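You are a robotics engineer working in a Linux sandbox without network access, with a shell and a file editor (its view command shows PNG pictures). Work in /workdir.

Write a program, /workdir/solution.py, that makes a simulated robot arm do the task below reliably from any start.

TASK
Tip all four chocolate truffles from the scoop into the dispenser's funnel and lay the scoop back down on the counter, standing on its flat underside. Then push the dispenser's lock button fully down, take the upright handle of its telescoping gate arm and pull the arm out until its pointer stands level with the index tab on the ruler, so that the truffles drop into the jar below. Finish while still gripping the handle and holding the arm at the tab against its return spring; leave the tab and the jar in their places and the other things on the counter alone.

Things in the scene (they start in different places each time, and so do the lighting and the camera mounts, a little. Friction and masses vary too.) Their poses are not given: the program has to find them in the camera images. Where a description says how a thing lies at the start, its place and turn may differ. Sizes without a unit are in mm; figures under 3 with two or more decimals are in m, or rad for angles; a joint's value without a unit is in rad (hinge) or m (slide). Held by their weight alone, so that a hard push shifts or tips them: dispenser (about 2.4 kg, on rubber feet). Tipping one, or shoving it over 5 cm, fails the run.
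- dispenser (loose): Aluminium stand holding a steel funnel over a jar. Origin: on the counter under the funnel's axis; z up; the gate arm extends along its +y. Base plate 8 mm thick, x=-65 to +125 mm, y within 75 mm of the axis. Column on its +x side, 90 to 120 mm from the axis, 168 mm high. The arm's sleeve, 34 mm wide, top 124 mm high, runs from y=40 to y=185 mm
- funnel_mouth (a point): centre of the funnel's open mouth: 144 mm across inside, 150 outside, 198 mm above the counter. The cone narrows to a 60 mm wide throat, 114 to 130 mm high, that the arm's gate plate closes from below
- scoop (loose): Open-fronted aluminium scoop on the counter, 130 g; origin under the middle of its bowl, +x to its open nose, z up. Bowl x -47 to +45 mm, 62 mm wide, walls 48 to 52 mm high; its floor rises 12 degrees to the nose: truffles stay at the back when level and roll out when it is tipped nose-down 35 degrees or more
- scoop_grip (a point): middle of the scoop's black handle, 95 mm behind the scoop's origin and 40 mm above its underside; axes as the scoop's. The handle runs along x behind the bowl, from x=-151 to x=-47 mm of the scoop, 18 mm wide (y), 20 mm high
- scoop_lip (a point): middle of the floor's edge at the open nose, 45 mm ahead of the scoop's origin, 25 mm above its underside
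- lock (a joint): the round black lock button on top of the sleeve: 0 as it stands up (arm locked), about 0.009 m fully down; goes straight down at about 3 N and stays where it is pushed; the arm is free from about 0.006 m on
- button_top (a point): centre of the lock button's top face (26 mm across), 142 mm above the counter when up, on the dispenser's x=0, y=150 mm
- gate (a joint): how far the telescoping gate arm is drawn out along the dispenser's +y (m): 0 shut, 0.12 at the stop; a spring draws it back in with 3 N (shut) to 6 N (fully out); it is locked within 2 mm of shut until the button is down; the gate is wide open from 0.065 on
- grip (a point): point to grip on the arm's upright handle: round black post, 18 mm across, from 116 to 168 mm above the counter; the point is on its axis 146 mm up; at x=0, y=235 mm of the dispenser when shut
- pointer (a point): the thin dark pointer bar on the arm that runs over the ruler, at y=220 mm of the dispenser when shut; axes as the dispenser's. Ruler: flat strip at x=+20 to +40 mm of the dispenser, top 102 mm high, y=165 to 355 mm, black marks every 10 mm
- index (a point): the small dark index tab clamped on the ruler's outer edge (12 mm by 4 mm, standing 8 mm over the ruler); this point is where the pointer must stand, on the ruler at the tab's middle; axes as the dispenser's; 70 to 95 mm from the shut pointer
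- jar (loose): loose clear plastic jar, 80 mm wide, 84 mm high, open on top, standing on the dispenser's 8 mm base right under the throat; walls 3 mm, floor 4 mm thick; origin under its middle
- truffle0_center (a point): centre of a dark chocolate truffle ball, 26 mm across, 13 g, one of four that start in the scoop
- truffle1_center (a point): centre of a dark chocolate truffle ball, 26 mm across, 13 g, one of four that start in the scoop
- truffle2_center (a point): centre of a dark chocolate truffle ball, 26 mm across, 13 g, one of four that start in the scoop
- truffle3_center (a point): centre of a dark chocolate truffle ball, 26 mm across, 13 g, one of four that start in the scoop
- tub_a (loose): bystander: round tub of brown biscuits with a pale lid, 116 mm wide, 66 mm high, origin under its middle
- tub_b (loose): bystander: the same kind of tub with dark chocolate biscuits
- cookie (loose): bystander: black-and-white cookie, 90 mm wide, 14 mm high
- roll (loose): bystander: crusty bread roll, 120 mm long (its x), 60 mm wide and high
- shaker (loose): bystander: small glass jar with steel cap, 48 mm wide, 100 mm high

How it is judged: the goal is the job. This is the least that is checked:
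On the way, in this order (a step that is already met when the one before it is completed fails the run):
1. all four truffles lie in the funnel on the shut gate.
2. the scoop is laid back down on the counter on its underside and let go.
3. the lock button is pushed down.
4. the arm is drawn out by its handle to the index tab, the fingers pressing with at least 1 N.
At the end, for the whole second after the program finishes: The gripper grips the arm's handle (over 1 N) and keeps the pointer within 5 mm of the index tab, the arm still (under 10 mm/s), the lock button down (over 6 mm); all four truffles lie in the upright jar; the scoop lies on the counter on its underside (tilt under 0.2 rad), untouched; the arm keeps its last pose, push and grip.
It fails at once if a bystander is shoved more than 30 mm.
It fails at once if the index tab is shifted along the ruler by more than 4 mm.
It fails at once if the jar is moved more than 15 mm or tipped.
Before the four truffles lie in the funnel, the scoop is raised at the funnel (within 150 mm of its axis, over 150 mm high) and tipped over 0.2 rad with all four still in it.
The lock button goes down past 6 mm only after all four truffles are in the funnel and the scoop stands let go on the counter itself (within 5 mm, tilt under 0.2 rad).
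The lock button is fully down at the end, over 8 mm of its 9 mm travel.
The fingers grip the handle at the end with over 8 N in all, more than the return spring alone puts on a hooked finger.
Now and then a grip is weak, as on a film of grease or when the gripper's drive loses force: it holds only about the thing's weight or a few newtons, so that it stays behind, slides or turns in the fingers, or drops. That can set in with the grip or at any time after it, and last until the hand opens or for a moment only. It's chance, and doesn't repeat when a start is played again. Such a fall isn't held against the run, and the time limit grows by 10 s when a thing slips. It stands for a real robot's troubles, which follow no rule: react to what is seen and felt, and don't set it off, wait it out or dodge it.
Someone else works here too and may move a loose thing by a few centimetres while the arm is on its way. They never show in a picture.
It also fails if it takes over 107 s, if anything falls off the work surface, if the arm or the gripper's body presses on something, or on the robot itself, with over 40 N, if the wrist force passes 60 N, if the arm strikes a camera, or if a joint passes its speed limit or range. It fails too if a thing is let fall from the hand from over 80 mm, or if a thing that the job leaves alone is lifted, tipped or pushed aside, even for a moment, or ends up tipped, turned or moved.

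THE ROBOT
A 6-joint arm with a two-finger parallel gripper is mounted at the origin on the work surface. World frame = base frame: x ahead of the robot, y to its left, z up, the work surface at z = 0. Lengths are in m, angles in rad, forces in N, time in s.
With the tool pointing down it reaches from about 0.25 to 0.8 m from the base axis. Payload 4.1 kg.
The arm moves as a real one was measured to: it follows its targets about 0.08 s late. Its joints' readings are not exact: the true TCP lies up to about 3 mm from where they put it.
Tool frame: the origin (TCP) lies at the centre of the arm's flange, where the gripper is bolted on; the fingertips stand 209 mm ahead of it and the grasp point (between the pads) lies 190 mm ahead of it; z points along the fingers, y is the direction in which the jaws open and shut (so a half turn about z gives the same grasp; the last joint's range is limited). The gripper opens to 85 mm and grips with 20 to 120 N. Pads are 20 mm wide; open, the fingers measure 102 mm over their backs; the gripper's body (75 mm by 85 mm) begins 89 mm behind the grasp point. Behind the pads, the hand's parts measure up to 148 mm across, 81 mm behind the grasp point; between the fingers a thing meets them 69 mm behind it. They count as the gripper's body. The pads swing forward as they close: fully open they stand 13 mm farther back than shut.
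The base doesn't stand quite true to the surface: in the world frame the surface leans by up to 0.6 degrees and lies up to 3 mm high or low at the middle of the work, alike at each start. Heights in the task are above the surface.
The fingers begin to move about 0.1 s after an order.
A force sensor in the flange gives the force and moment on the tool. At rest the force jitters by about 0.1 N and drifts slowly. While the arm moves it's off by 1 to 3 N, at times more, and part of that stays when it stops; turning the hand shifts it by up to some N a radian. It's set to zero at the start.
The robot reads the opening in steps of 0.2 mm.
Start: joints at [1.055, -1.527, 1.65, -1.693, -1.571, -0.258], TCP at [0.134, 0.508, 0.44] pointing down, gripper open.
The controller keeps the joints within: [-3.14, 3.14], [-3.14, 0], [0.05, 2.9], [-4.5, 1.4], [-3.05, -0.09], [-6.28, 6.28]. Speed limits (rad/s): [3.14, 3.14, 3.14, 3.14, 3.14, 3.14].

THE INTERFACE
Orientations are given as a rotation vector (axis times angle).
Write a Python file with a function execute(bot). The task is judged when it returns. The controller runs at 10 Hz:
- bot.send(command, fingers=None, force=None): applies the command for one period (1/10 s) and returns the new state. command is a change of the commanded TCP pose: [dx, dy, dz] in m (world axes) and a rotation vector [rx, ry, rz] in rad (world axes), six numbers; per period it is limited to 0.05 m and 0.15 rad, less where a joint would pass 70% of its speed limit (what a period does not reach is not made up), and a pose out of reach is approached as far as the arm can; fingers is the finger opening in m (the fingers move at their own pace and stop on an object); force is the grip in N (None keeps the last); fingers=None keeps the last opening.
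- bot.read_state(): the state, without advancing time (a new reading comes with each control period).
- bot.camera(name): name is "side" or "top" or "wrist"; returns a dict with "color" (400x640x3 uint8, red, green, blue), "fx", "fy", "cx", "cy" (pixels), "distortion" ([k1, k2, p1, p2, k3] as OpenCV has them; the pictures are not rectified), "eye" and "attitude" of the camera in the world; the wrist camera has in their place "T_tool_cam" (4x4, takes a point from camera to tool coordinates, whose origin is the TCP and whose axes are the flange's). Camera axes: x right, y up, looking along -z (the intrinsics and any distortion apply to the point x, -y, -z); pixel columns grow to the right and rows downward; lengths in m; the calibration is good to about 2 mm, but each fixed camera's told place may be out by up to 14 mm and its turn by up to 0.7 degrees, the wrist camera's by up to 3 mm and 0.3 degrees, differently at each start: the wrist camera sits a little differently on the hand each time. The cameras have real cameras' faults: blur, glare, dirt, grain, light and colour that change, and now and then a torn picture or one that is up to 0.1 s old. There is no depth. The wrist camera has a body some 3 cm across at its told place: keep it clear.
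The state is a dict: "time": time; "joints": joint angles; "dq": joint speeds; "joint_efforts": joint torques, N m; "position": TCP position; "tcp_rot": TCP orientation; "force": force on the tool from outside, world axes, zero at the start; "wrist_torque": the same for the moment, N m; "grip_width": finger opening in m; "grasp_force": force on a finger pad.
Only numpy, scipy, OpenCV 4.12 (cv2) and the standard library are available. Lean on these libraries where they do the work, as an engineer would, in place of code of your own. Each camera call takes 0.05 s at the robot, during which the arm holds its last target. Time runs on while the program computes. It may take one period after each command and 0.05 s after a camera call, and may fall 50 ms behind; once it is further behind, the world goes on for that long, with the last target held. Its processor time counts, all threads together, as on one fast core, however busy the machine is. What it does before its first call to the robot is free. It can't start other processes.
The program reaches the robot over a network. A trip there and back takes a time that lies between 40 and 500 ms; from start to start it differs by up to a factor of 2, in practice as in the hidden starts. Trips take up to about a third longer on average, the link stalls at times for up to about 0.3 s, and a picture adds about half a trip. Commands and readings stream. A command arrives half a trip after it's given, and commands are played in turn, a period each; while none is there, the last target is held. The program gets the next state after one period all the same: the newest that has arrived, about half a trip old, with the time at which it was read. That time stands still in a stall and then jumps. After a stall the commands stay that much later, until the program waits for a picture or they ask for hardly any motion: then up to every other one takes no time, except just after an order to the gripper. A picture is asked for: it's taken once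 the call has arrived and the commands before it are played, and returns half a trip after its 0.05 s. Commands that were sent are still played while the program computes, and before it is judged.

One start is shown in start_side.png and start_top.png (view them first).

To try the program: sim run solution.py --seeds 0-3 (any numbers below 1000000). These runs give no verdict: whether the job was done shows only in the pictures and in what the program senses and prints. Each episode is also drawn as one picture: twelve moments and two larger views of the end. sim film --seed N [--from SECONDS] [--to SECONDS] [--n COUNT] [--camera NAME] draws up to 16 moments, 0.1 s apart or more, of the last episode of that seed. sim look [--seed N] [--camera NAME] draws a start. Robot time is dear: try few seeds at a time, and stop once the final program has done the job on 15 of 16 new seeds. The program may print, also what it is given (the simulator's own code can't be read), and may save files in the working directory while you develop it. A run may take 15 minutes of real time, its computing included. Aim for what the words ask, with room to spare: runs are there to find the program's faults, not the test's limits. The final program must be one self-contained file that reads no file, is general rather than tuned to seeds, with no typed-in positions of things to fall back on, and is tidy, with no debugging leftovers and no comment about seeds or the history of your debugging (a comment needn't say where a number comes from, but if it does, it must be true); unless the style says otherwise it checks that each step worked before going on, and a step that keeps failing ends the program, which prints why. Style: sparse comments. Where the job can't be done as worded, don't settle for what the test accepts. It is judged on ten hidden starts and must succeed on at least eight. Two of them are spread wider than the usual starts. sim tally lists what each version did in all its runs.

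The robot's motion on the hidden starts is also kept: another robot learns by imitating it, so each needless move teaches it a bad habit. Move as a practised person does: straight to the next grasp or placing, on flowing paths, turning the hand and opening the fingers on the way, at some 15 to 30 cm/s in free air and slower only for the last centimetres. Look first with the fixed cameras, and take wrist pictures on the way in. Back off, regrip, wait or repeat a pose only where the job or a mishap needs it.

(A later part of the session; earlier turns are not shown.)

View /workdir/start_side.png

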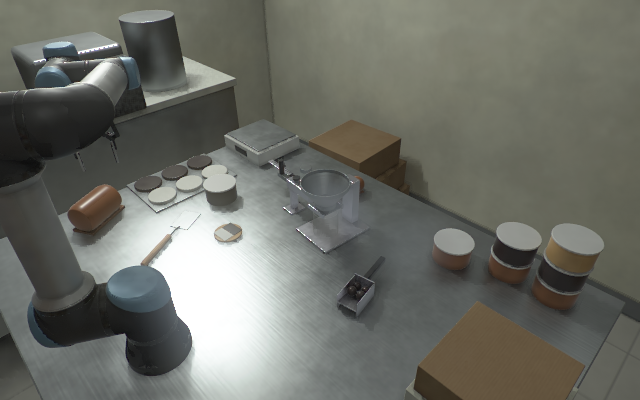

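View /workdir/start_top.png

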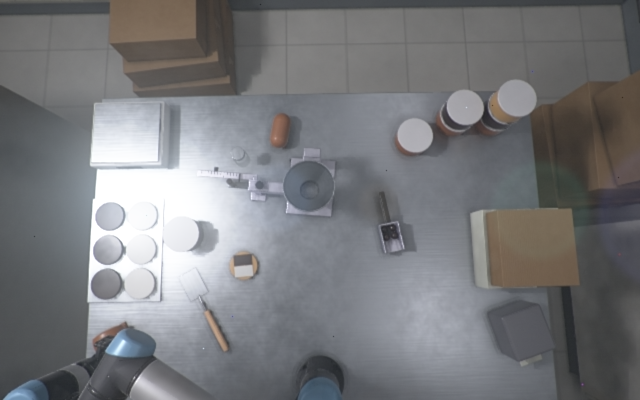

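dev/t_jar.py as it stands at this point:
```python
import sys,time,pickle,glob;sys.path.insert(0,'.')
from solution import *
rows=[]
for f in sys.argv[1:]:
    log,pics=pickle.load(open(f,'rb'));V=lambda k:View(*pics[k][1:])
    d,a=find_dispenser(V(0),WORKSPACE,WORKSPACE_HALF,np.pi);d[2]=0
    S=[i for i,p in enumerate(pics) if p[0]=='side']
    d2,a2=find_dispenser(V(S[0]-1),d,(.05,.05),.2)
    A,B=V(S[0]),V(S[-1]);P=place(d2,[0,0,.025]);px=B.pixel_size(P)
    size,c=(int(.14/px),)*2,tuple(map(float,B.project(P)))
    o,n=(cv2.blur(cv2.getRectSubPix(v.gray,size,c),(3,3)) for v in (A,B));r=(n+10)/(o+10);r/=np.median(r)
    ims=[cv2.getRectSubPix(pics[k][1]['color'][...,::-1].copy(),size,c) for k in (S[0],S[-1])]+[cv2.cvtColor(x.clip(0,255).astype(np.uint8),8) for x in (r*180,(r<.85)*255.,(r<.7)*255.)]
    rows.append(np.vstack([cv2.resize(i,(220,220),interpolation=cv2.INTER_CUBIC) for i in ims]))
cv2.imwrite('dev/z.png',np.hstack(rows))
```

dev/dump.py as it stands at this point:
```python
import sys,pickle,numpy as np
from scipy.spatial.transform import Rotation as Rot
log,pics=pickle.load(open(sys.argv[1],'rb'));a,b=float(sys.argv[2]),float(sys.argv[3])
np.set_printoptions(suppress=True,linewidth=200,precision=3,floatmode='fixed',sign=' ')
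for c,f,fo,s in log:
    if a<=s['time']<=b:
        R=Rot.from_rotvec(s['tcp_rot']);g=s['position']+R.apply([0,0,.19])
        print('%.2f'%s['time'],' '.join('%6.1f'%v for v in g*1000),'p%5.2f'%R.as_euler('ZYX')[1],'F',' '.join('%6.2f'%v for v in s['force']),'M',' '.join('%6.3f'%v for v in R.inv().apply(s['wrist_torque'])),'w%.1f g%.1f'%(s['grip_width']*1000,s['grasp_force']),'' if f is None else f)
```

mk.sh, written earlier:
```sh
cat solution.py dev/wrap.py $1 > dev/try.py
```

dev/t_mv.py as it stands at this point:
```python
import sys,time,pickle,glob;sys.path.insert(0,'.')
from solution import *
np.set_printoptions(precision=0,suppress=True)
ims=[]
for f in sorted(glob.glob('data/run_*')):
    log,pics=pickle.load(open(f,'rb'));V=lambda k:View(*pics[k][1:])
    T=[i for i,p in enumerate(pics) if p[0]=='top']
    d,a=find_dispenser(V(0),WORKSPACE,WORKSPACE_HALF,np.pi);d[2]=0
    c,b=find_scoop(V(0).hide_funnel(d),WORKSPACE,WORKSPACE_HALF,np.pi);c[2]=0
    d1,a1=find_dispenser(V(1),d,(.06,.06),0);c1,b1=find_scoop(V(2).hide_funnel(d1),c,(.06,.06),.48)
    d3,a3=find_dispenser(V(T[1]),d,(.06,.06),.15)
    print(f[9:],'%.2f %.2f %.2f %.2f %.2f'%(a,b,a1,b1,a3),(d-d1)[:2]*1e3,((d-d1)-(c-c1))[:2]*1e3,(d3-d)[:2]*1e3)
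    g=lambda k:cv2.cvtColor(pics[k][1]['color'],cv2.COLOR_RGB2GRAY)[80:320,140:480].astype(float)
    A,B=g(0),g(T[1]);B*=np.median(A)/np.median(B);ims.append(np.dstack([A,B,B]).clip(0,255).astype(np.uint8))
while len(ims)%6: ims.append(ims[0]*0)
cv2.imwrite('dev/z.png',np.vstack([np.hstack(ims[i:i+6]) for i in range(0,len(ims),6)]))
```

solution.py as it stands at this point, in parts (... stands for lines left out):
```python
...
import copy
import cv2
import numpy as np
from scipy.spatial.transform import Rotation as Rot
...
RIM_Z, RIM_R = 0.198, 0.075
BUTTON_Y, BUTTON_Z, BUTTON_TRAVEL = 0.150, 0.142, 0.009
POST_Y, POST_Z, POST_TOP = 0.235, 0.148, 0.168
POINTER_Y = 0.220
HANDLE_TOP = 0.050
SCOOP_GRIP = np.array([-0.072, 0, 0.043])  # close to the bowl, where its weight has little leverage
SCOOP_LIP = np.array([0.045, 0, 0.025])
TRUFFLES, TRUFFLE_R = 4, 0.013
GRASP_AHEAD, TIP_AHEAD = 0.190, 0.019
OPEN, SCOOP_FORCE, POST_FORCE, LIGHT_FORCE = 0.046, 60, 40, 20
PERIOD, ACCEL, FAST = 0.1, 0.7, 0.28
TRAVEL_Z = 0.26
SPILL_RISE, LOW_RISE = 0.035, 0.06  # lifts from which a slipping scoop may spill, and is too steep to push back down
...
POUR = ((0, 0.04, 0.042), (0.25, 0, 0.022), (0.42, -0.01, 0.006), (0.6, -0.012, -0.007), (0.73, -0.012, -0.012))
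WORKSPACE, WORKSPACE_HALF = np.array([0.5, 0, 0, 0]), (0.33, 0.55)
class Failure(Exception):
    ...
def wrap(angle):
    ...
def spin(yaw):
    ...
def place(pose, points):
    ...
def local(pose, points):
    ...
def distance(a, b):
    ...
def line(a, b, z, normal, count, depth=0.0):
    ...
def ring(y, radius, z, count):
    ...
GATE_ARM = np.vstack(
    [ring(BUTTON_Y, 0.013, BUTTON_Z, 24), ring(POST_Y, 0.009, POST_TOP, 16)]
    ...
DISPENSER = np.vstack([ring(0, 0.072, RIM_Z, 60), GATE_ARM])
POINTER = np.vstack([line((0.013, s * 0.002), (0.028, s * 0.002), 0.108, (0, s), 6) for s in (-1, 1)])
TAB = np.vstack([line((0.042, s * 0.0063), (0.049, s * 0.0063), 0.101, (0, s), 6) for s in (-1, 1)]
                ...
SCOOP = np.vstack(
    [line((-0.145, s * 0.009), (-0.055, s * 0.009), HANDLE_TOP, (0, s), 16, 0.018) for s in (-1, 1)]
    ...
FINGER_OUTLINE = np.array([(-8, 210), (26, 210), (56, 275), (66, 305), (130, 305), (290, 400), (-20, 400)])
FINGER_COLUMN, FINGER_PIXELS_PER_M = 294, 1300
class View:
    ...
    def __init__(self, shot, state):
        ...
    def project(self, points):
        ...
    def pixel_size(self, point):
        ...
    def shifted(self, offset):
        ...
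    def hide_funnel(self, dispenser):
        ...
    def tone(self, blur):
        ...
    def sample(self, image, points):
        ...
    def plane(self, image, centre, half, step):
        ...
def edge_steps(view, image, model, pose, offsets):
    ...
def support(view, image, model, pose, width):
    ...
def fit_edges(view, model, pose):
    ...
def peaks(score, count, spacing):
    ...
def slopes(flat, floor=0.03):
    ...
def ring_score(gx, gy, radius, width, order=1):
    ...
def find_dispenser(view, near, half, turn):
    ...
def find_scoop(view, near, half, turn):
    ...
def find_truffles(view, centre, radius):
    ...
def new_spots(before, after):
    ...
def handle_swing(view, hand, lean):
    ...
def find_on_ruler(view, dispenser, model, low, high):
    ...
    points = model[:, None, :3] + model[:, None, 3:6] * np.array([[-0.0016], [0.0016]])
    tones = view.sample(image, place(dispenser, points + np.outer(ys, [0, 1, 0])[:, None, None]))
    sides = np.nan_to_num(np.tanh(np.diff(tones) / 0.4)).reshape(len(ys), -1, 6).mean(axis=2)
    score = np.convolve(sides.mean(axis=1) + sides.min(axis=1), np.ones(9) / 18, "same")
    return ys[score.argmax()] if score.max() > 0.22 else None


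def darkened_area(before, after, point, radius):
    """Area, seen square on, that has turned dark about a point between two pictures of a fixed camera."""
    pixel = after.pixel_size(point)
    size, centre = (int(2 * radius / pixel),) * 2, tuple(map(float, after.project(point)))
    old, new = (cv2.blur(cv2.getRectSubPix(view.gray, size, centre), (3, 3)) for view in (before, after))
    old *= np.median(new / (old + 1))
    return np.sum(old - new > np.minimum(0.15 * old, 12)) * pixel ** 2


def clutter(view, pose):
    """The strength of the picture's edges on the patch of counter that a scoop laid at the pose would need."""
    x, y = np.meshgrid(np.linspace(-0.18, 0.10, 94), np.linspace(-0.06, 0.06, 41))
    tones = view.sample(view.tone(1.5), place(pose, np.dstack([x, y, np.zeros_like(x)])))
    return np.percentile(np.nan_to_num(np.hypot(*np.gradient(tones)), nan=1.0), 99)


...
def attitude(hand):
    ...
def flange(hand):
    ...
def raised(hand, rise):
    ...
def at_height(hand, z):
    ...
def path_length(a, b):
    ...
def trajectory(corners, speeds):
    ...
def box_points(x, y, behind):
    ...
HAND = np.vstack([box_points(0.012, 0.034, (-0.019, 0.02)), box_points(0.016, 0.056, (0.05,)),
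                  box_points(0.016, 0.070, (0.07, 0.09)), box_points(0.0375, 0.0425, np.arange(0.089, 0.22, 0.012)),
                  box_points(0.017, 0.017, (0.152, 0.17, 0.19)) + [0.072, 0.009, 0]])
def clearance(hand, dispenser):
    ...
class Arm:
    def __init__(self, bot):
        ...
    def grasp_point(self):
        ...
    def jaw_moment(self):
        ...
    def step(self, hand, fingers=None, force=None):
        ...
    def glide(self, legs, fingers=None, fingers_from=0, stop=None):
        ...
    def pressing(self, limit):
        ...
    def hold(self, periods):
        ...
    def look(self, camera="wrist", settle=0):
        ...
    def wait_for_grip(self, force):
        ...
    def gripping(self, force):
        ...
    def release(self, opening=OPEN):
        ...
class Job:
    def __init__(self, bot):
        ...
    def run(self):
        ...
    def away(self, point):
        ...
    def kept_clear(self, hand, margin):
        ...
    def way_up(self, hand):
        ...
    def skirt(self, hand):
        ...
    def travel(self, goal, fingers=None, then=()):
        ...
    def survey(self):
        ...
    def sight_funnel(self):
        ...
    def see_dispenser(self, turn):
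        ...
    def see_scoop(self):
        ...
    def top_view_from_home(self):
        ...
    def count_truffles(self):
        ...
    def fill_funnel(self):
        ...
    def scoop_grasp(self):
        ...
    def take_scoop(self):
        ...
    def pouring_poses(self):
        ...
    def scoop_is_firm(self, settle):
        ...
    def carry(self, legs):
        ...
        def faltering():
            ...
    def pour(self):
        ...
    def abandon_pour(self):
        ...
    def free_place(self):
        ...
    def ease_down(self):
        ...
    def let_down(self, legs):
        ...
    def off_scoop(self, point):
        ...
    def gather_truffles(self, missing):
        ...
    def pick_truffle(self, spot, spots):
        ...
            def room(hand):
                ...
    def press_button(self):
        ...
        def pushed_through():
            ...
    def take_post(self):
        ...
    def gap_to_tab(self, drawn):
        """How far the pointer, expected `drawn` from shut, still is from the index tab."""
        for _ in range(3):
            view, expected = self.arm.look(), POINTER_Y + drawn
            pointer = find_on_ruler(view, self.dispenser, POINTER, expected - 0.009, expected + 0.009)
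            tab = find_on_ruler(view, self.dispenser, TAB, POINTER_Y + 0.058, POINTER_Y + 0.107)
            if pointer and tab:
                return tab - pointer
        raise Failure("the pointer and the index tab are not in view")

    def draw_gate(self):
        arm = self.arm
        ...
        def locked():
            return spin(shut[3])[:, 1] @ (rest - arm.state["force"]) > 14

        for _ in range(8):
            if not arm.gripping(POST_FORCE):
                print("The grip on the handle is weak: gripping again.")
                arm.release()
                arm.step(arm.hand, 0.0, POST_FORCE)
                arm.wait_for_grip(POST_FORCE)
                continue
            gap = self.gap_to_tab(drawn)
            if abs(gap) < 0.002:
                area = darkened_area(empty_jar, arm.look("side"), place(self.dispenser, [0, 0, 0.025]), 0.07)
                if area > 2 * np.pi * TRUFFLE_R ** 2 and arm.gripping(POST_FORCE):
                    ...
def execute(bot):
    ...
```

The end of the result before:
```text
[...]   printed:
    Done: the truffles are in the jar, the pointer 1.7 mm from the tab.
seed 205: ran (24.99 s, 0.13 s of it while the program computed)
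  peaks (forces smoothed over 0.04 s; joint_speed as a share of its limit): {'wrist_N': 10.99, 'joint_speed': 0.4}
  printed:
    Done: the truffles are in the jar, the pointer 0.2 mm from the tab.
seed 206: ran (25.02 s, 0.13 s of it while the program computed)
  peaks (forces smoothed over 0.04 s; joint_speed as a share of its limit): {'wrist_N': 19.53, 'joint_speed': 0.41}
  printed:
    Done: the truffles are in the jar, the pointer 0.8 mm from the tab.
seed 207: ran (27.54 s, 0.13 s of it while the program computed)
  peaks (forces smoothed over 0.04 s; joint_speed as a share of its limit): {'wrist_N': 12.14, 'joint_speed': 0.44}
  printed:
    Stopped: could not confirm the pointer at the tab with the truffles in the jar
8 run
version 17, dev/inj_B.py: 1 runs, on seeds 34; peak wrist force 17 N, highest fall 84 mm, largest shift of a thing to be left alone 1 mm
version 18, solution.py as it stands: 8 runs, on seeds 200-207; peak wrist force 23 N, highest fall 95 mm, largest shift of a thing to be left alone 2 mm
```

```bash
cd /workdir; cp $(ls -t pics/film_*_207.png | head -1) dev/z.png; sim film --seed 207 --from 22 --to 25 --n 4 --camera top;  sim film --seed 201 --from 6.8 --to 9.0 --n 12 --camera wrist; sim film --seed 203 --from 6.8 --to 9.0 --n 12 --camera wrist
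```

View /workdir/dev/z.png

```text
picture: /workdir/pics/part_7_207.png
picture: /workdir/pics/part_8_201.png
picture: /workdir/pics/part_9_203.png
```

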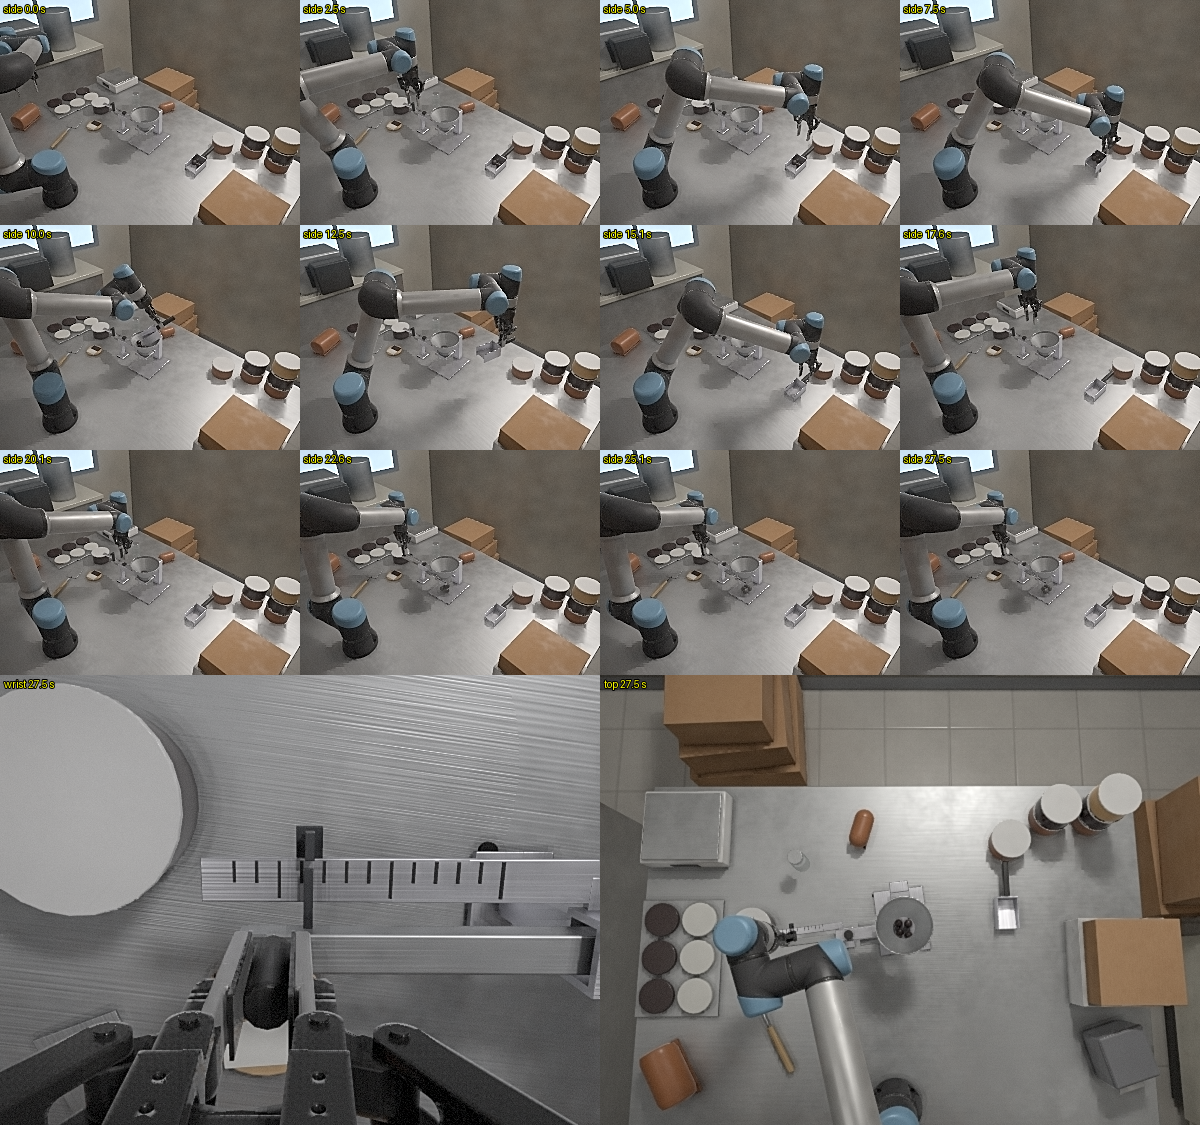

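```bash
cd /workdir; p=$(sim look --seed 207 --camera side | awk '{print $2}'); python3 -c "
import cv2,numpy as np
a=cv2.imread('$p');b=cv2.imread('pics/part_8_201.png');c=cv2.imread('pics/part_9_203.png')
a=np.hstack([a,cv2.resize(a[170:270,250:390],(560,400),interpolation=cv2.INTER_CUBIC)])
cv2.imwrite('dev/z.png',np.vstack([a,b,c]))"
```

View /workdir/dev/z.png

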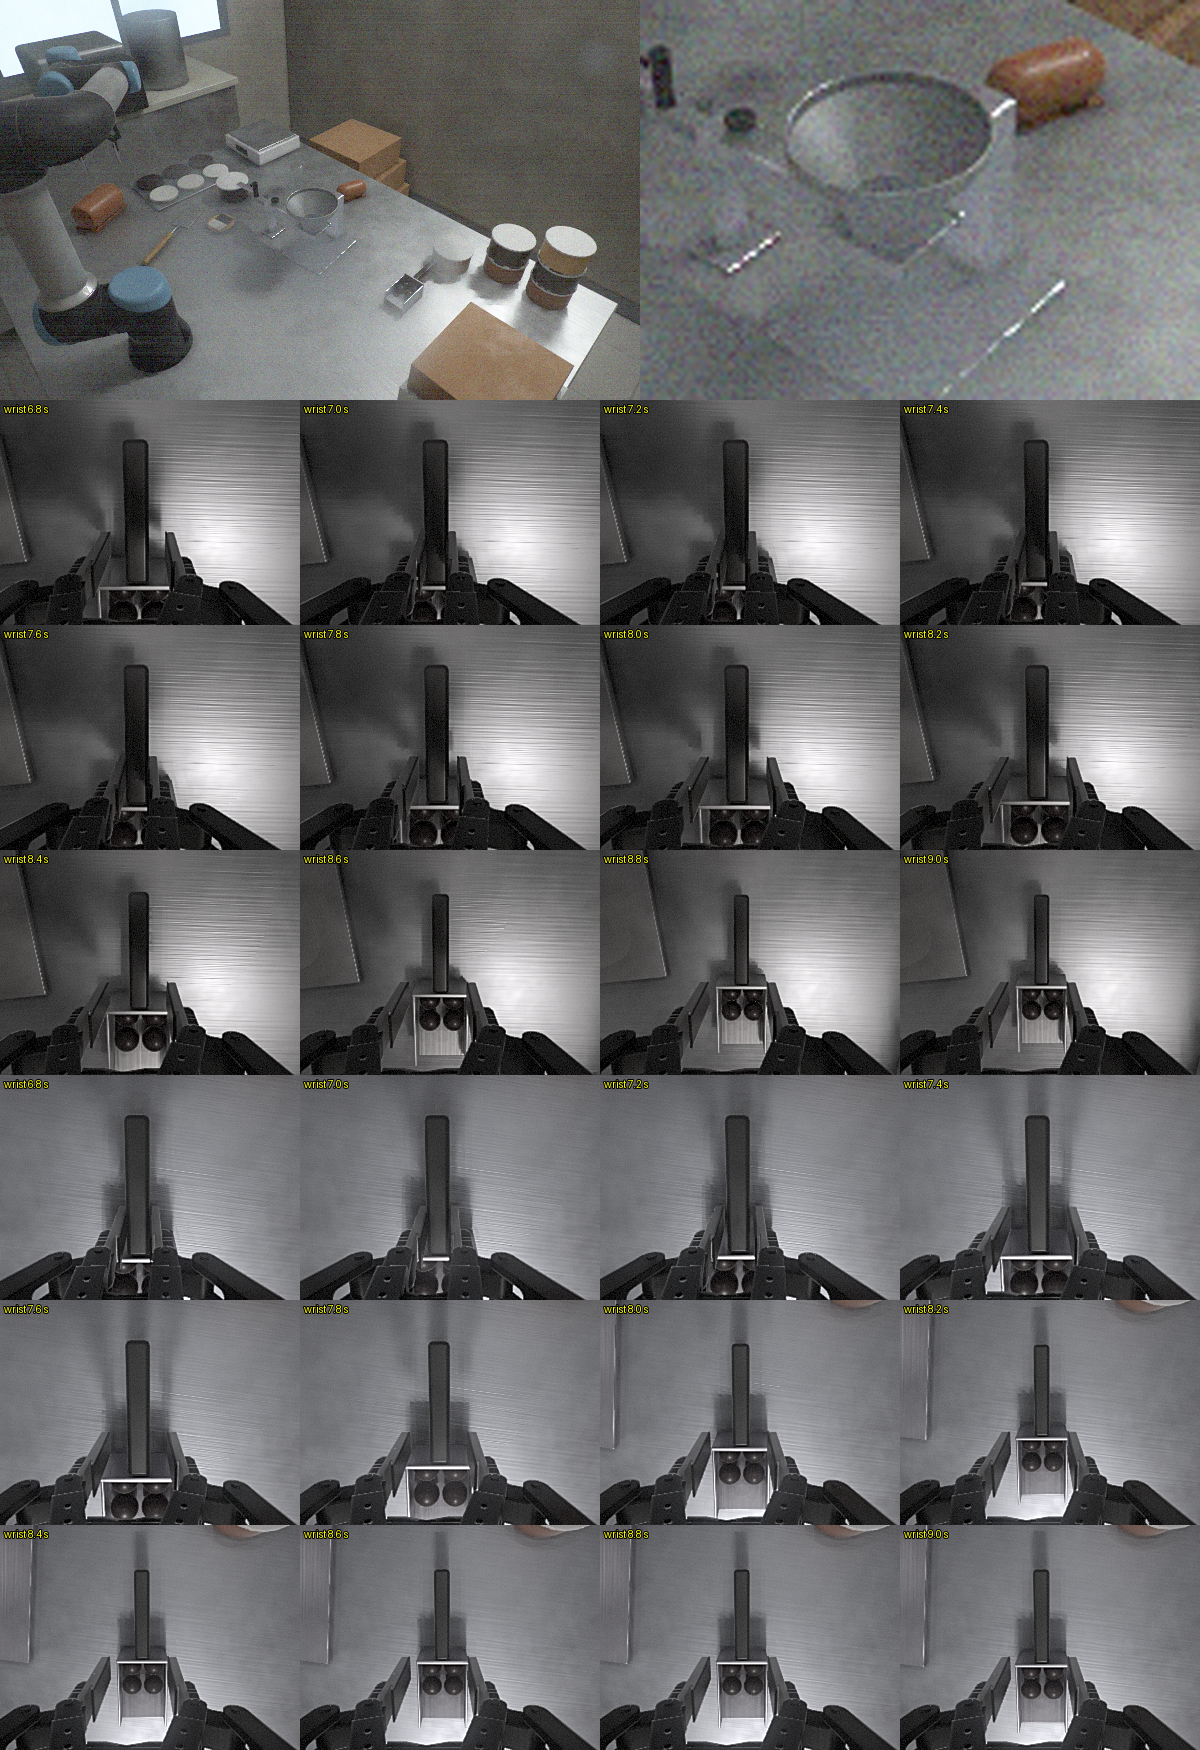

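```bash
cd /workdir; sh dev/mk.sh; sim run dev/try.py --seeds 207 | tee dev/o.txt; python3 dev/t_jar.py $(grep -o '/workdir/data/run.*pkl' dev/o.txt) data/run_1604* data/run_1608* data/run_154889*
```

View /workdir/dev/z.png

```text
seed 207: ran (31.29 s, 0.13 s of it while the program computed)
  peaks (forces smoothed over 0.04 s; joint_speed as a share of its limit): {'wrist_N': 12.02, 'joint_speed': 0.44}
  printed:
    The scoop stayed behind: gripping again.
    Stopped: could not confirm the pointer at the tab with the truffles in the jar
    LOG /workdir/data/run_163273_672.pkl
seed 207 drawn, picture: /workdir/pics/film_51_207.png
1 run
```

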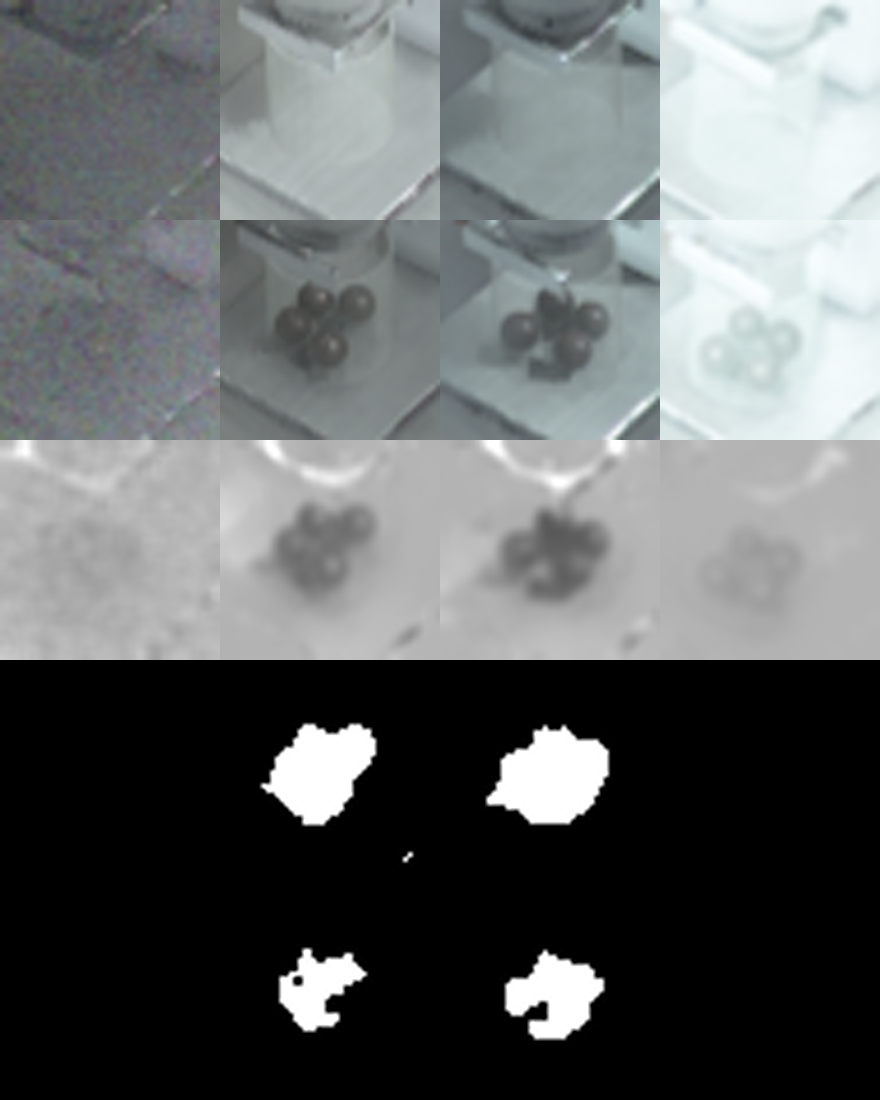

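```bash
cd /workdir; python3 dev/dump.py data/run_163273_672.pkl 6.6 8.4; python3 - <<'E'
s=open('solution.py').read()
a=s.index("def darkened_area");b=s.index("def clutter")
s=s[:a]+'''def darkening(before, after, point):
    """The share of its brightness that a truffle-sized spot near a point has lost between two fixed pictures."""
    pixel = after.pixel_size(point)
    half, near = int(0.07 / pixel), int(0.03 / pixel)
    size, centre = (2 * half + 1,) * 2, tuple(map(float, after.project(point)))
    old, new = (cv2.getRectSubPix(view.gray, size, centre) + 10 for view in (before, after))
    ratio = cv2.GaussianBlur(new / old, (0, 0), 0.8 * TRUFFLE_R / pixel)
    return 1 - ratio[half - near:half + near + 1, half - near:half + near + 1].min() / np.median(ratio)


'''+s[b:]
s=s.replace('''                area = darkened_area(empty_jar, arm.look("side"), place(self.dispenser, [0, 0, 0.025]), 0.07)
                if area > 2 * np.pi * TRUFFLE_R ** 2 and arm''','''                filled = darkening(empty_jar, arm.look("side"), place(self.dispenser, [0, 0, 0.025])) > 0.045
                if filled and arm''')
open('solution.py','w').write(s)
E
python3 - <<'E'
import sys,pickle,glob;sys.path.insert(0,'.')
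from solution import *
for f in sorted(glob.glob('data/run_*')):
    log,pics=pickle.load(open(f,'rb'));V=lambda k:View(*pics[k][1:])
    S=[i for i,p in enumerate(pics) if p[0]=='side']
    if len(S)<2: continue
    d,a=find_dispenser(V(0),WORKSPACE,WORKSPACE_HALF,np.pi);d[2]=0
    d2,a2=find_dispenser(V(S[0]-1),d,(.05,.05),.2)
    print(f[9:],[round(float(darkening(V(S[0]),V(k),place(d2,[0,0,.025]))),3) for k in S[1:4]],'bare',[round(float(darkening(V(S[0]),V(S[1]),place(d2,p))),3) for p in ([0,-.14,0],[-.12,-.1,0])])
E
```

```text
6.98  615.6 -329.7   43.9 p-0.00 F  -3.58  -4.33   1.92 M -0.626 -0.157 -0.082 w14.3 g60.4 
7.08  615.4 -329.5   44.6 p 0.00 F  -3.34  -1.13  -1.69 M -0.026 -0.110 -0.081 w17.2 g13.5 
7.18  615.3 -329.4   48.7 p 0.00 F  -3.66  -1.66  -1.47 M -0.021 -0.114 -0.076 w17.2 g13.2 
7.29  615.6 -329.6   52.7 p-0.00 F  -3.15  -1.93  -2.12 M -0.062  0.060 -0.066 w16.5 g24.3 
7.38  615.5 -329.5   52.3 p-0.00 F  -3.55  -1.89  -1.31 M -0.048 -0.163 -0.067 w16.5 g24.4 0.046
7.48  615.4 -329.5   51.6 p 0.00 F  -2.95  -1.96  -1.31 M -0.035 -0.022 -0.063 w16.5 g23.9 
7.58  615.5 -329.6   51.6 p 0.00 F  -3.50  -2.27  -0.38 M -0.053 -0.064 -0.057 w29.9 g0.0 
7.68  615.5 -329.6   51.6 p-0.00 F  -3.33  -1.93  -0.44 M -0.049 -0.072 -0.055 w44.6 g0.0 
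7.78  615.5 -329.6   51.6 p-0.00 F  -3.46  -2.09  -0.57 M -0.067 -0.066 -0.059 w45.9 g0.0 0.046
7.89  615.4 -329.5   52.8 p 0.00 F  -3.44  -1.95  -1.10 M -0.067 -0.061 -0.054 w45.9 g0.0 
7.99  615.3 -329.4   57.3 p 0.00 F  -3.06  -1.84  -1.46 M -0.044 -0.061 -0.070 w45.9 g0.0 
8.08  615.3 -329.4   66.7 p 0.00 F  -2.69  -1.94  -0.64 M -0.051 -0.042 -0.051 w45.9 g0.0 
8.19  615.4 -329.5   84.2 p 0.00 F  -2.25  -2.06  -1.16 M -0.045 -0.056 -0.065 w45.9 g0.0 
8.28  615.5 -329.6  103.5 p 0.00 F  -2.94  -0.86  -1.18 M -0.060 -0.057 -0.064 w45.9 g0.0 
8.38  615.7 -329.7  125.5 p-0.00 F  -2.58  -0.83  -0.55 M -0.048 -0.052 -0.049 w45.9 g0.0 
150665_820.pkl [0.332] bare [0.009, 0.11]
150676_446.pkl [0.303] bare [0.007, 0.023]
150685_556.pkl [0.348] bare [0.007, 0.005]
151024_649.pkl [0.254] bare [0.007, 0.014]
151085_428.pkl [0.346] bare [0.003, 0.003]
151128_923.pkl [0.312] bare [0.017, 0.022]
152038_243.pkl [0.224] bare [0.004, 0.005]
152039_601.pkl [0.526] bare [0.029, 0.094]
152043_111.pkl [0.353] bare [0.004, 0.004]
152123_158.pkl [0.518] bare [0.007, 0.006]
154889_984.pkl [0.1, 0.1, 0.1] bare [0.002, 0.003]
155405_697.pkl [0.398] bare [0.041, 0.017]
158723_230.pkl [0.249] bare [0.089, 0.105]
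160410_822.pkl [0.33] bare [0.003, 0.008]
160896_195.pkl [0.412] bare [0.002, 0.011]
163273_672.pkl [0.075, 0.085, 0.078] bare [0.011, 0.006]
```

```bash
cd /workdir; sed -n '1,60p' solution.py; sed -n '/^class Job/,/    def press_button/p' solution.py; python3 -m pyflakes solution.py 2>&1 | head
```

```text
"""Tip the truffles into the dispenser, unlock its gate arm and hold the arm at the index tab.

A thing's pose is (x, y, z, yaw). A hand pose is (x, y, z, yaw, pitch) of the grasp point, with the
fingers straight down at zero pitch and the wrist camera on the side that the yaw points to.
"""
import copy

import cv2
import numpy as np
from scipy.spatial.transform import Rotation as Rot

cv2.setNumThreads(1)

RIM_Z, RIM_R = 0.198, 0.075
BUTTON_Y, BUTTON_Z, BUTTON_TRAVEL = 0.150, 0.142, 0.009
POST_Y, POST_Z, POST_TOP = 0.235, 0.148, 0.168
POINTER_Y = 0.220
HANDLE_TOP = 0.050
SCOOP_GRIP = np.array([-0.072, 0, 0.043])  # close to the bowl, where its weight has little leverage
SCOOP_LIP = np.array([0.045, 0, 0.025])
TRUFFLES, TRUFFLE_R = 4, 0.013

GRASP_AHEAD, TIP_AHEAD = 0.190, 0.019
OPEN, SCOOP_FORCE, POST_FORCE, LIGHT_FORCE = 0.046, 60, 40, 20
PERIOD, ACCEL, FAST = 0.1, 0.7, 0.28
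TRAVEL_Z = 0.26
SPILL_RISE, LOW_RISE = 0.035, 0.06  # lifts from which a slipping scoop may spill, and is too steep to push back down
# The pour's stages: the scoop's tilt, and how far its lip is short of the funnel's axis and above the rim.
POUR = ((0, 0.04, 0.042), (0.25, 0, 0.022), (0.42, -0.01, 0.006), (0.6, -0.012, -0.007), (0.73, -0.012, -0.012))
WORKSPACE, WORKSPACE_HALF = np.array([0.5, 0, 0, 0]), (0.33, 0.55)


class Failure(Exception):
    pass


def wrap(angle):
    return (angle + np.pi) % (2 * np.pi) - np.pi


def spin(yaw):
    c, s = np.cos(yaw), np.sin(yaw)
    return np.array([[c, -s, 0], [s, c, 0], [0, 0, 1]])


def place(pose, points):
    return np.asarray(points, float) @ spin(pose[3]).T + pose[:3]


def local(pose, points):
    return (np.asarray(points, float) - pose[:3]) @ spin(pose[3])


def distance(a, b):
    return np.linalg.norm(a[:2] - b[:2])


# ---------------------------------------------------------------- vision

# A row of an edge model: point, level normal towards the brighter side, depth of the face below the edge.
class Job:
    def __init__(self, bot):
        self.arm = Arm(bot)
        self.home = self.arm.hand

    def run(self):
        self.survey()
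        self.sight_funnel()
        self.scoop[:3] -= self.top_error
        self.fill_funnel()
        self.press_button()
        self.draw_gate()

    def away(self, point):
        return (point[:2] - self.dispenser[:2]) / distance(point, self.dispenser)

    def kept_clear(self, hand, margin):
        hand = np.array(hand)
        while clearance(hand, self.dispenser) < margin:
            hand[:2] += 0.004 * self.away(hand)
        return hand

    def way_up(self, hand):
        return [self.kept_clear(raised(hand, rise), gap) for rise, gap in ((0.04, 0.012), (0.075, 0.02), (0.11, 0.025))]

    def skirt(self, hand):
        """Where a path at travelling height may bend down to the hand pose without cutting into the funnel."""
        corner = at_height(hand, TRAVEL_Z)
        corner[:2] -= 0.6 * max(distance(hand, self.dispenser) - 0.21, 0) * self.away(hand)
        return corner

    def travel(self, goal, fingers=None, then=()):
        """Go to a hand pose: up from the counter, then straight, or over the dispenser if it is in the way."""
        start, corners = self.arm.hand, []
        if start[2] < 0.11:
            corners = [raised(start, 0.02), *self.way_up(start)]
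            start = corners[-1]
        if min(clearance(hand, self.dispenser) for hand in np.linspace(start, goal, 16)) < 0.019:
            corners += [self.skirt(end) for end in (start, goal) if end[2] < TRAVEL_Z - 0.02]
        self.arm.glide([(pose, FAST) for pose in corners + [goal]] + list(then), fingers)

    def survey(self):
        self.first_view = view = self.arm.look("top")
        for spare in ("top", "side", None):
            self.dispenser, seen = find_dispenser(view, WORKSPACE, WORKSPACE_HALF, np.pi)
            self.scoop, also_seen = find_scoop(view.hide_funnel(self.dispenser), WORKSPACE, WORKSPACE_HALF, np.pi)
            if seen > 0.42 and also_seen > 0.38:
                break
            if spare is None:
                raise Failure("the fixed cameras do not show the dispenser and the scoop")
            view = self.arm.look(spare)
        self.dispenser[2] = self.scoop[2] = 0
        self.dispenser_from_top = self.dispenser.copy()

    def sight_funnel(self):
        """Correct the fixed camera's estimate with a wrist picture on the way to the scoop."""
        grasp = self.scoop_grasp()
        over = np.r_[self.dispenser[:2] + 0.08 * self.away(grasp), 0.29, grasp[3] / 2, 0]
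        over[:3] -= spin(over[3]) @ [0.03, 0, 0]
        self.travel(over, OPEN)
        self.dispenser[:3] = self.see_dispenser(0)[0][:3]
        self.top_error = (self.dispenser_from_top - self.dispenser)[:3]

    def see_dispenser(self, turn):
        for _ in range(3):
            view = self.arm.look(settle=1)
            pose, seen = find_dispenser(view, self.dispenser, (0.06, 0.06), turn)
            if seen > 0.42:
                return pose, view
        raise Failure("the wrist camera does not show the dispenser")

    def see_scoop(self):
        for _ in range(3):
            self.travel(self.way_up(self.scoop_grasp())[-1], OPEN)
            for _ in range(2):
                view = self.arm.look(settle=1).hide_funnel(self.dispenser)
                pose, seen = find_scoop(view, self.scoop, (0.06, 0.06), 0.48)
                if seen > 0.5:
                    self.scoop = pose
                    return
            self.scoop, seen = find_scoop(self.top_view_from_home(), WORKSPACE, WORKSPACE_HALF, np.pi)
            if seen < 0.36:
                break
        raise Failure("the scoop is not to be seen standing on the counter")

    def top_view_from_home(self):
        self.travel(self.home)
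        return self.arm.look("top").shifted(-self.top_error).hide_funnel(self.dispenser)

    def count_truffles(self):
        """Count them in the funnel, from a second side if some seem missing; updates the dispenser's pose."""
        count = 0
        for x, y in ((-0.005, 0.085), (0.0, 0.02), (-0.04, 0.05)):
            self.travel(np.r_[place(self.dispenser, [x, y, 0.28]), wrap(self.dispenser[3]), 0])
            self.dispenser, view = self.see_dispenser(0.21)
            count = max(count, len(find_truffles(view, place(self.dispenser, [0, 0, 0.135]), 0.026)))
            if not 0 < count < TRUFFLES:
                break
        return count

    def fill_funnel(self):
        for _ in range(5):
            if not self.take_scoop():
                continue
            outcome = self.pour()
            if outcome == "stayed behind":
                print("The scoop stayed behind: gripping again.")
                continue
            count = self.count_truffles()
            if count >= TRUFFLES:
                return
            print(f"{count} truffles are seen in the funnel: looking for the others.")
            if not self.gather_truffles(TRUFFLES - count) and outcome == "emptied":
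                raise Failure("truffles are missing from the funnel and none can be picked off the counter")
        raise Failure("could not get all four truffles into the funnel")

    def scoop_grasp(self):
        """The hand on the scoop's handle, leaning along it only as far as the funnel asks."""
        point, yaw = place(self.scoop, SCOOP_GRIP), wrap(self.scoop[3] - np.pi)
        options = [np.r_[point, yaw, lean] for lean in (0, -0.1, 0.1, -0.2, 0.2, -0.3, 0.3, -0.4, 0.4)]
        return max(options, key=lambda hand: min(clearance(hand, self.dispenser), 0.02))

    def take_scoop(self):
        arm = self.arm
        self.see_scoop()
        self.grasp = grasp = self.scoop_grasp()
        low, middle, _ = self.way_up(grasp)
        if arm.glide([(middle, FAST), (low, 0.2), (raised(grasp, 0.02), 0.12), (grasp, 0.08)], stop=arm.pressing(10)):
            return False

        # While the fingers close, check that nobody has moved the scoop or the dispenser.
        arm.step(grasp, 0.0, SCOOP_FORCE)
        self.unloaded_moment = arm.jaw_moment()
        wrist, top = arm.look(), arm.look("top")
        pose, seen = find_scoop(wrist, self.scoop, (0.045, 0.045), 0.16)
        off_grip = seen > 0.5 and abs(local(pose, grasp[:3])[0] - SCOOP_GRIP[0]) > 0.007
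        pose, seen = find_dispenser(top, self.dispenser_from_top, (0.06, 0.06), 0.15)
        moved = seen > 0.5 and distance(pose, self.dispenser_from_top) > 0.01
        if arm.wait_for_grip(SCOOP_FORCE) and arm.state["grip_width"] < 0.022 and not (off_grip or moved):
            return True
        arm.release()
        if moved:
            self.dispenser_from_top, self.dispenser = pose, pose - np.r_[self.top_error, 0]
            self.sight_funnel()
        return False

    def pouring_poses(self):
        """Hand poses from level beside the funnel to tipped with the lip just inside its mouth."""
        grasp = self.grasp
        bearing = np.arctan2(*self.away(grasp)[::-1])
        wanted = grasp[3] + wrap(bearing - grasp[3]) / 2
        for yaw in wanted + np.array(sorted(np.arange(-3.0, 3.01, 0.1), key=abs)):
            poses = []
            for tilt, short, height in POUR:
                lip = place(np.r_[self.dispenser[:3], yaw], [short, 0, RIM_Z + height])
                grip = Rot.from_euler("ZY", [yaw + np.pi, tilt]).apply(SCOOP_GRIP - SCOOP_LIP)
                poses.append(np.r_[lip + grip, yaw, grasp[4] - tilt])
            reach = np.linalg.norm(flange(np.array(poses))[:, :2], axis=1)
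            if reach.min() > 0.33 and reach.max() < 0.77:
                return poses
        raise Failure("the funnel is out of reach")

    def scoop_is_firm(self, settle):
        arm = self.arm
        unswung = any(handle_swing(arm.look(settle=n), arm.hand, self.grasp[4]) < 0.24 for n in (settle, 0))
        return unswung and arm.gripping(SCOOP_FORCE)

    def carry(self, legs):
        """Move the scoop, halting to look if the grip falters; returns whether it is still held as it was taken."""
        arm, grasp, weightless = self.arm, self.grasp, [False]

        def faltering():
            if grasp[4] == 0 and 0.003 < arm.grasp_point()[2] - grasp[2] < 0.03:
                weightless.append(arm.jaw_moment() - self.unloaded_moment < 0.04)
            return not arm.gripping(SCOOP_FORCE) or all(weightless[-2:])

        while legs := arm.glide(legs, stop=faltering):
            if all(weightless[-2:]) or arm.hand[2] - grasp[2] < LOW_RISE or not self.scoop_is_firm(2):
                return False
        return self.scoop_is_firm(1)

    def pour(self):
        """Carry the scoop to the funnel, tip it and lay it down again; returns how that went."""
        arm, grasp = self.arm, self.grasp
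        way, (level, *tipping) = self.way_up(grasp), self.pouring_poses()
        crest = np.r_[way[-1][:2], level[2] + 0.012, (grasp[3] + level[3]) / 2, grasp[4]]
        crest[:2] -= 0.5 * max(distance(crest, self.dispenser) - 0.25, 0) * self.away(crest)
        if not self.carry([(raised(grasp, 0.025), 0.06), *zip(way, (0.16, FAST, FAST)), (crest, FAST), (level, FAST),
                           *zip(tipping, (0.22, 0.16, 0.14, 0.14))]):
            return self.abandon_pour()
        if not self.carry([(pose, FAST) for pose in (raised(tipping[1], 0.012), level, crest, raised(way[-1], 0.03))]):
            self.ease_down()
            return "emptied"
        arm.glide([(way[1], FAST), (way[0], 0.2), (raised(grasp, 0.015), 0.12), (raised(grasp, 0.002), 0.05)],
                  stop=arm.pressing(10))
        arm.step(arm.hand, OPEN)
        pose, seen = fit_edges(arm.look(), SCOOP, self.scoop)
        arm.release()
        if seen < 0.4 or abs(pose[2] - self.scoop[2]) > 0.005:
            self.see_scoop()
        return "emptied"

    def abandon_pour(self):
        arm = self.arm
        rise = arm.hand[2] - self.grasp[2]
        if rise < LOW_RISE:
            self.let_down([(raised(self.grasp, min(rise, 0.008)), 0.04)])
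            if rise < SPILL_RISE:
                return "stayed behind"
            self.see_scoop()
        else:
            if distance(arm.hand, self.dispenser) > 0.13:
                self.scoop = self.free_place()
            self.ease_down()
        return "slipped"

    def free_place(self):
        """A bare place for the scoop, to the side of where spilled truffles roll."""
        view = self.first_view.shifted(-self.top_error)
        poses = [np.r_[place(self.scoop, [ahead, aside, 0]), self.scoop[3]]
                 for ahead in (0.03, 0.09, 0.15) for aside in (-0.16, -0.11, 0.11, 0.16)]
        poses = [p for p in poses if np.hypot(*p[:2]) > 0.32 and distance(place(p, SCOOP_GRIP), self.dispenser) > 0.19]
        return min(poses, key=lambda pose: clutter(view, pose), default=self.scoop)

    def ease_down(self):
        """Lean the hand back to raise the hanging scoop's nose, then draw it back and down until it lies flat."""
        arm, rest = self.arm, self.scoop_grasp()
        print("The scoop has slipped in the fingers: laying it down.")
        stages = ((0.10, 0.14, 0.5), (0.075, 0.08, 0.5), (0.04, 0.04, 0.35), (0.01, 0.008, 0.2))
        arc = [self.kept_clear(np.r_[place(rest, [-ahead, 0, up]), rest[3], lean], 0.012) for ahead, up, lean in stages]
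        height = RIM_Z + 0.17 if distance(arm.hand, self.dispenser) < 0.2 and arm.hand[2] > RIM_Z else arc[0][2]
        above = [at_height(pose, max(height, pose[2])) for pose in (arm.hand, np.r_[arc[0][:4], rest[4]])]
        arm.glide([(pose, 0.2) for pose in above + arc[:1]])
        self.let_down([(pose, 0.045) for pose in arc[1:]])
        self.see_scoop()

    def let_down(self, legs):
        arm = self.arm
        arm.step(arm.hand, None, LIGHT_FORCE)
        if arm.state["grip_width"] > 0.008:
            arm.glide(legs, stop=arm.pressing(5))
        arm.release()

    def off_scoop(self, point):
        x, y, _ = local(self.scoop, point)
        return not (-0.165 < x < 0.047 and abs(y) < (0.033 if x > -0.05 else 0.018))

    def gather_truffles(self, missing):
        """Put truffles that lie on the counter back into the scoop; returns how many."""
        found, spots = 0, new_spots(self.first_view.shifted(-self.top_error), self.top_view_from_home())
        while spots and found < missing:
            spot = spots.pop(0)
            if not self.off_scoop(spot):
                continue
            if not 0.24 < np.hypot(*spot[:2]) < 0.83:
                print("There may be a truffle out of reach.")
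            elif self.pick_truffle(spot, spots):
                drop = np.r_[place(self.scoop, [0.012, 0.012 * (-1) ** found, 0.08]), wrap(self.scoop[3] - np.pi), 0]
                self.travel(self.way_up(drop)[0], then=[(drop, 0.1)])
                found += self.arm.gripping(LIGHT_FORCE)
                self.arm.release(0.036)
        return found

    def pick_truffle(self, spot, spots):
        """Pick up the truffle next to a spot; others that come into view are added to `spots`."""
        arm, outward = self.arm, np.arctan2(spot[1], spot[0])
        spot = np.r_[spot[:2], self.scoop[2] + TRUFFLE_R]
        for _ in range(2):
            self.travel(self.kept_clear(np.r_[spot[:2], 0.125, outward, 0], 0.02), 0.04)
            balls = [ball for ball in find_truffles(arm.look(settle=1), spot, 0.09) if self.off_scoop(ball)]
            if not balls:
                return False
            spot, *others = sorted(balls, key=lambda ball: distance(ball, spot))
            spots += [ball for ball in others if all(distance(ball, known) > 0.02 for known in spots)]
            obstacles = [(p, TRUFFLE_R) for p in others] + [(p, 0.002) for p in place(self.scoop, SCOOP[:, :3])]

            def room(hand):
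                pads = place(hand, [[0, 0.025, 0], [0, -0.025, 0]])
                gaps = [distance(pad, p) - radius - 0.009 for pad in pads for p, radius in obstacles]
                return min(*gaps, clearance(hand, self.dispenser), 0.015) - 0.002 * abs(hand[3] - outward)

            grasp = max((np.r_[spot + [0, 0, 0.012], outward + a, 0] for a in np.linspace(-1.5, 1.5, 11)), key=room)
            if clearance(grasp, self.dispenser) < 0.004:
                raise Failure("a truffle has rolled under the dispenser")
            legs = [(self.way_up(grasp)[1], 0.2), (raised(grasp, 0.025), 0.1), (grasp, 0.04)]
            if not arm.glide(legs, stop=arm.pressing(8)):
                arm.step(grasp, 0.0, LIGHT_FORCE)
                if arm.wait_for_grip(LIGHT_FORCE):
                    return True
        return False

    def press_button(self):
```

```bash
cd /workdir; python3 - <<'E'
s=open('solution.py').read()
def rep(a,b):
    global s
    assert a in s,a
    s=s.replace(a,b)
rep("if not 0 < count < TRUFFLES:","if count >= TRUFFLES:")
rep("from a second side if","from other sides too if")
rep('''        for _ in range(5):
            if not self.take_scoop():
                continue
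            outcome = self.pour()
            if outcome == "stayed behind":
''','''        vain_searches = 0
        for _ in range(5):
            if not self.take_scoop():
                continue
            if not self.pour():
''')
rep('''            if not self.gather_truffles(TRUFFLES - count) and outcome == "emptied":
''','''            vain_searches += not self.gather_truffles(TRUFFLES - count)
            if vain_searches > 1:
''')
rep("again; returns how that went.","again; False if it stayed behind, still full.")
rep('return "stayed behind"','return False');rep('return "emptied"','return True');rep('return "slipped"','return True')
rep('''    def abandon_pour(self):
''','''    def abandon_pour(self):
        """Put the scoop back after a slip on the way to the funnel; returns whether truffles may have left it."""
''')
rep("self.dispenser_from_top, self.dispenser = pose, pose - np.r_[self.top_error, 0]","self.dispenser_from_top = np.r_[pose[:2], 0, pose[3]]\n            self.dispenser = self.dispenser_from_top - np.r_[self.top_error, 0]")
rep('''                return tab - pointer
        raise''','''                return tab - pointer
        if drawn == 0:
            print("The ruler cannot be read from here: looking again from further out.")
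            return 0.065
        raise''')
rep('''still is from the index tab."""''','''still has to go to the index tab."""''')
open('solution.py','w').write(s)
E
awk 'length>120' solution.py; sim run solution.py --seeds 300-307 | grep -v drawn; sim tally | tail -1
```

```text
seed 300: ran (44.72 s, 0.14 s of it while the program computed)
  peaks (forces smoothed over 0.04 s; joint_speed as a share of its limit): {'wrist_N': 4.17, 'joint_speed': 0.43}
  printed:
    3 truffles are seen in the funnel: looking for the others.
    3 truffles are seen in the funnel: looking for the others.
    Stopped: truffles are missing from the funnel and none can be picked off the counter
seed 301: ran (30.03 s, 0.14 s of it while the program computed)
  peaks (forces smoothed over 0.04 s; joint_speed as a share of its limit): {'wrist_N': 17.89, 'joint_speed': 0.48}
  printed:
    The scoop stayed behind: gripping again.
    Done: the truffles are in the jar, the pointer 0.1 mm from the tab.
seed 302: ran (28.87 s, 0.14 s of it while the program computed)
  peaks (forces smoothed over 0.04 s; joint_speed as a share of its limit): {'wrist_N': 24.17, 'joint_speed': 0.37}
  printed:
    The ruler cannot be read from here: looking again from further out.
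    Done: the truffles are in the jar, the pointer 0.3 mm from the tab.
seed 303: ran (24.82 s, 0.13 s of it while the program computed)
  peaks (forces smoothed over 0.04 s; joint_speed as a share of its limit): {'wrist_N': 8.77, 'joint_speed': 0.36}
  printed:
    Done: the truffles are in the jar, the pointer 0.0 mm from the tab.
seed 304: ran (24.24 s, 0.12 s of it while the program computed)
  peaks (forces smoothed over 0.04 s; joint_speed as a share of its limit): {'wrist_N': 10.43, 'joint_speed': 0.42}
  printed:
    Done: the truffles are in the jar, the pointer 0.2 mm from the tab.
seed 305: ran (25.69 s, 0.15 s of it while the program computed)
  peaks (forces smoothed over 0.04 s; joint_speed as a share of its limit): {'wrist_N': 10.44, 'joint_speed': 0.38}
  printed:
    Done: the truffles are in the jar, the pointer 0.1 mm from the tab.
seed 306: ran (25.47 s, 0.16 s of it while the program computed)
  peaks (forces smoothed over 0.04 s; joint_speed as a share of its limit): {'wrist_N': 12.72, 'joint_speed': 0.46}
  printed:
    Done: the truffles are in the jar, the pointer 0.9 mm from the tab.
seed 307: ran (24.64 s, 0.13 s of it while the program computed)
  peaks (forces smoothed over 0.04 s; joint_speed as a share of its limit): {'wrist_N': 19.06, 'joint_speed': 0.34}
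  printed:
    Done: the truffles are in the jar, the pointer 1.8 mm from the tab.
8 run
version 20, solution.py as it stands: 8 runs, on seeds 300-307; peak wrist force 24 N, highest fall 85 mm, largest shift of a thing to be left alone 2 mm
```

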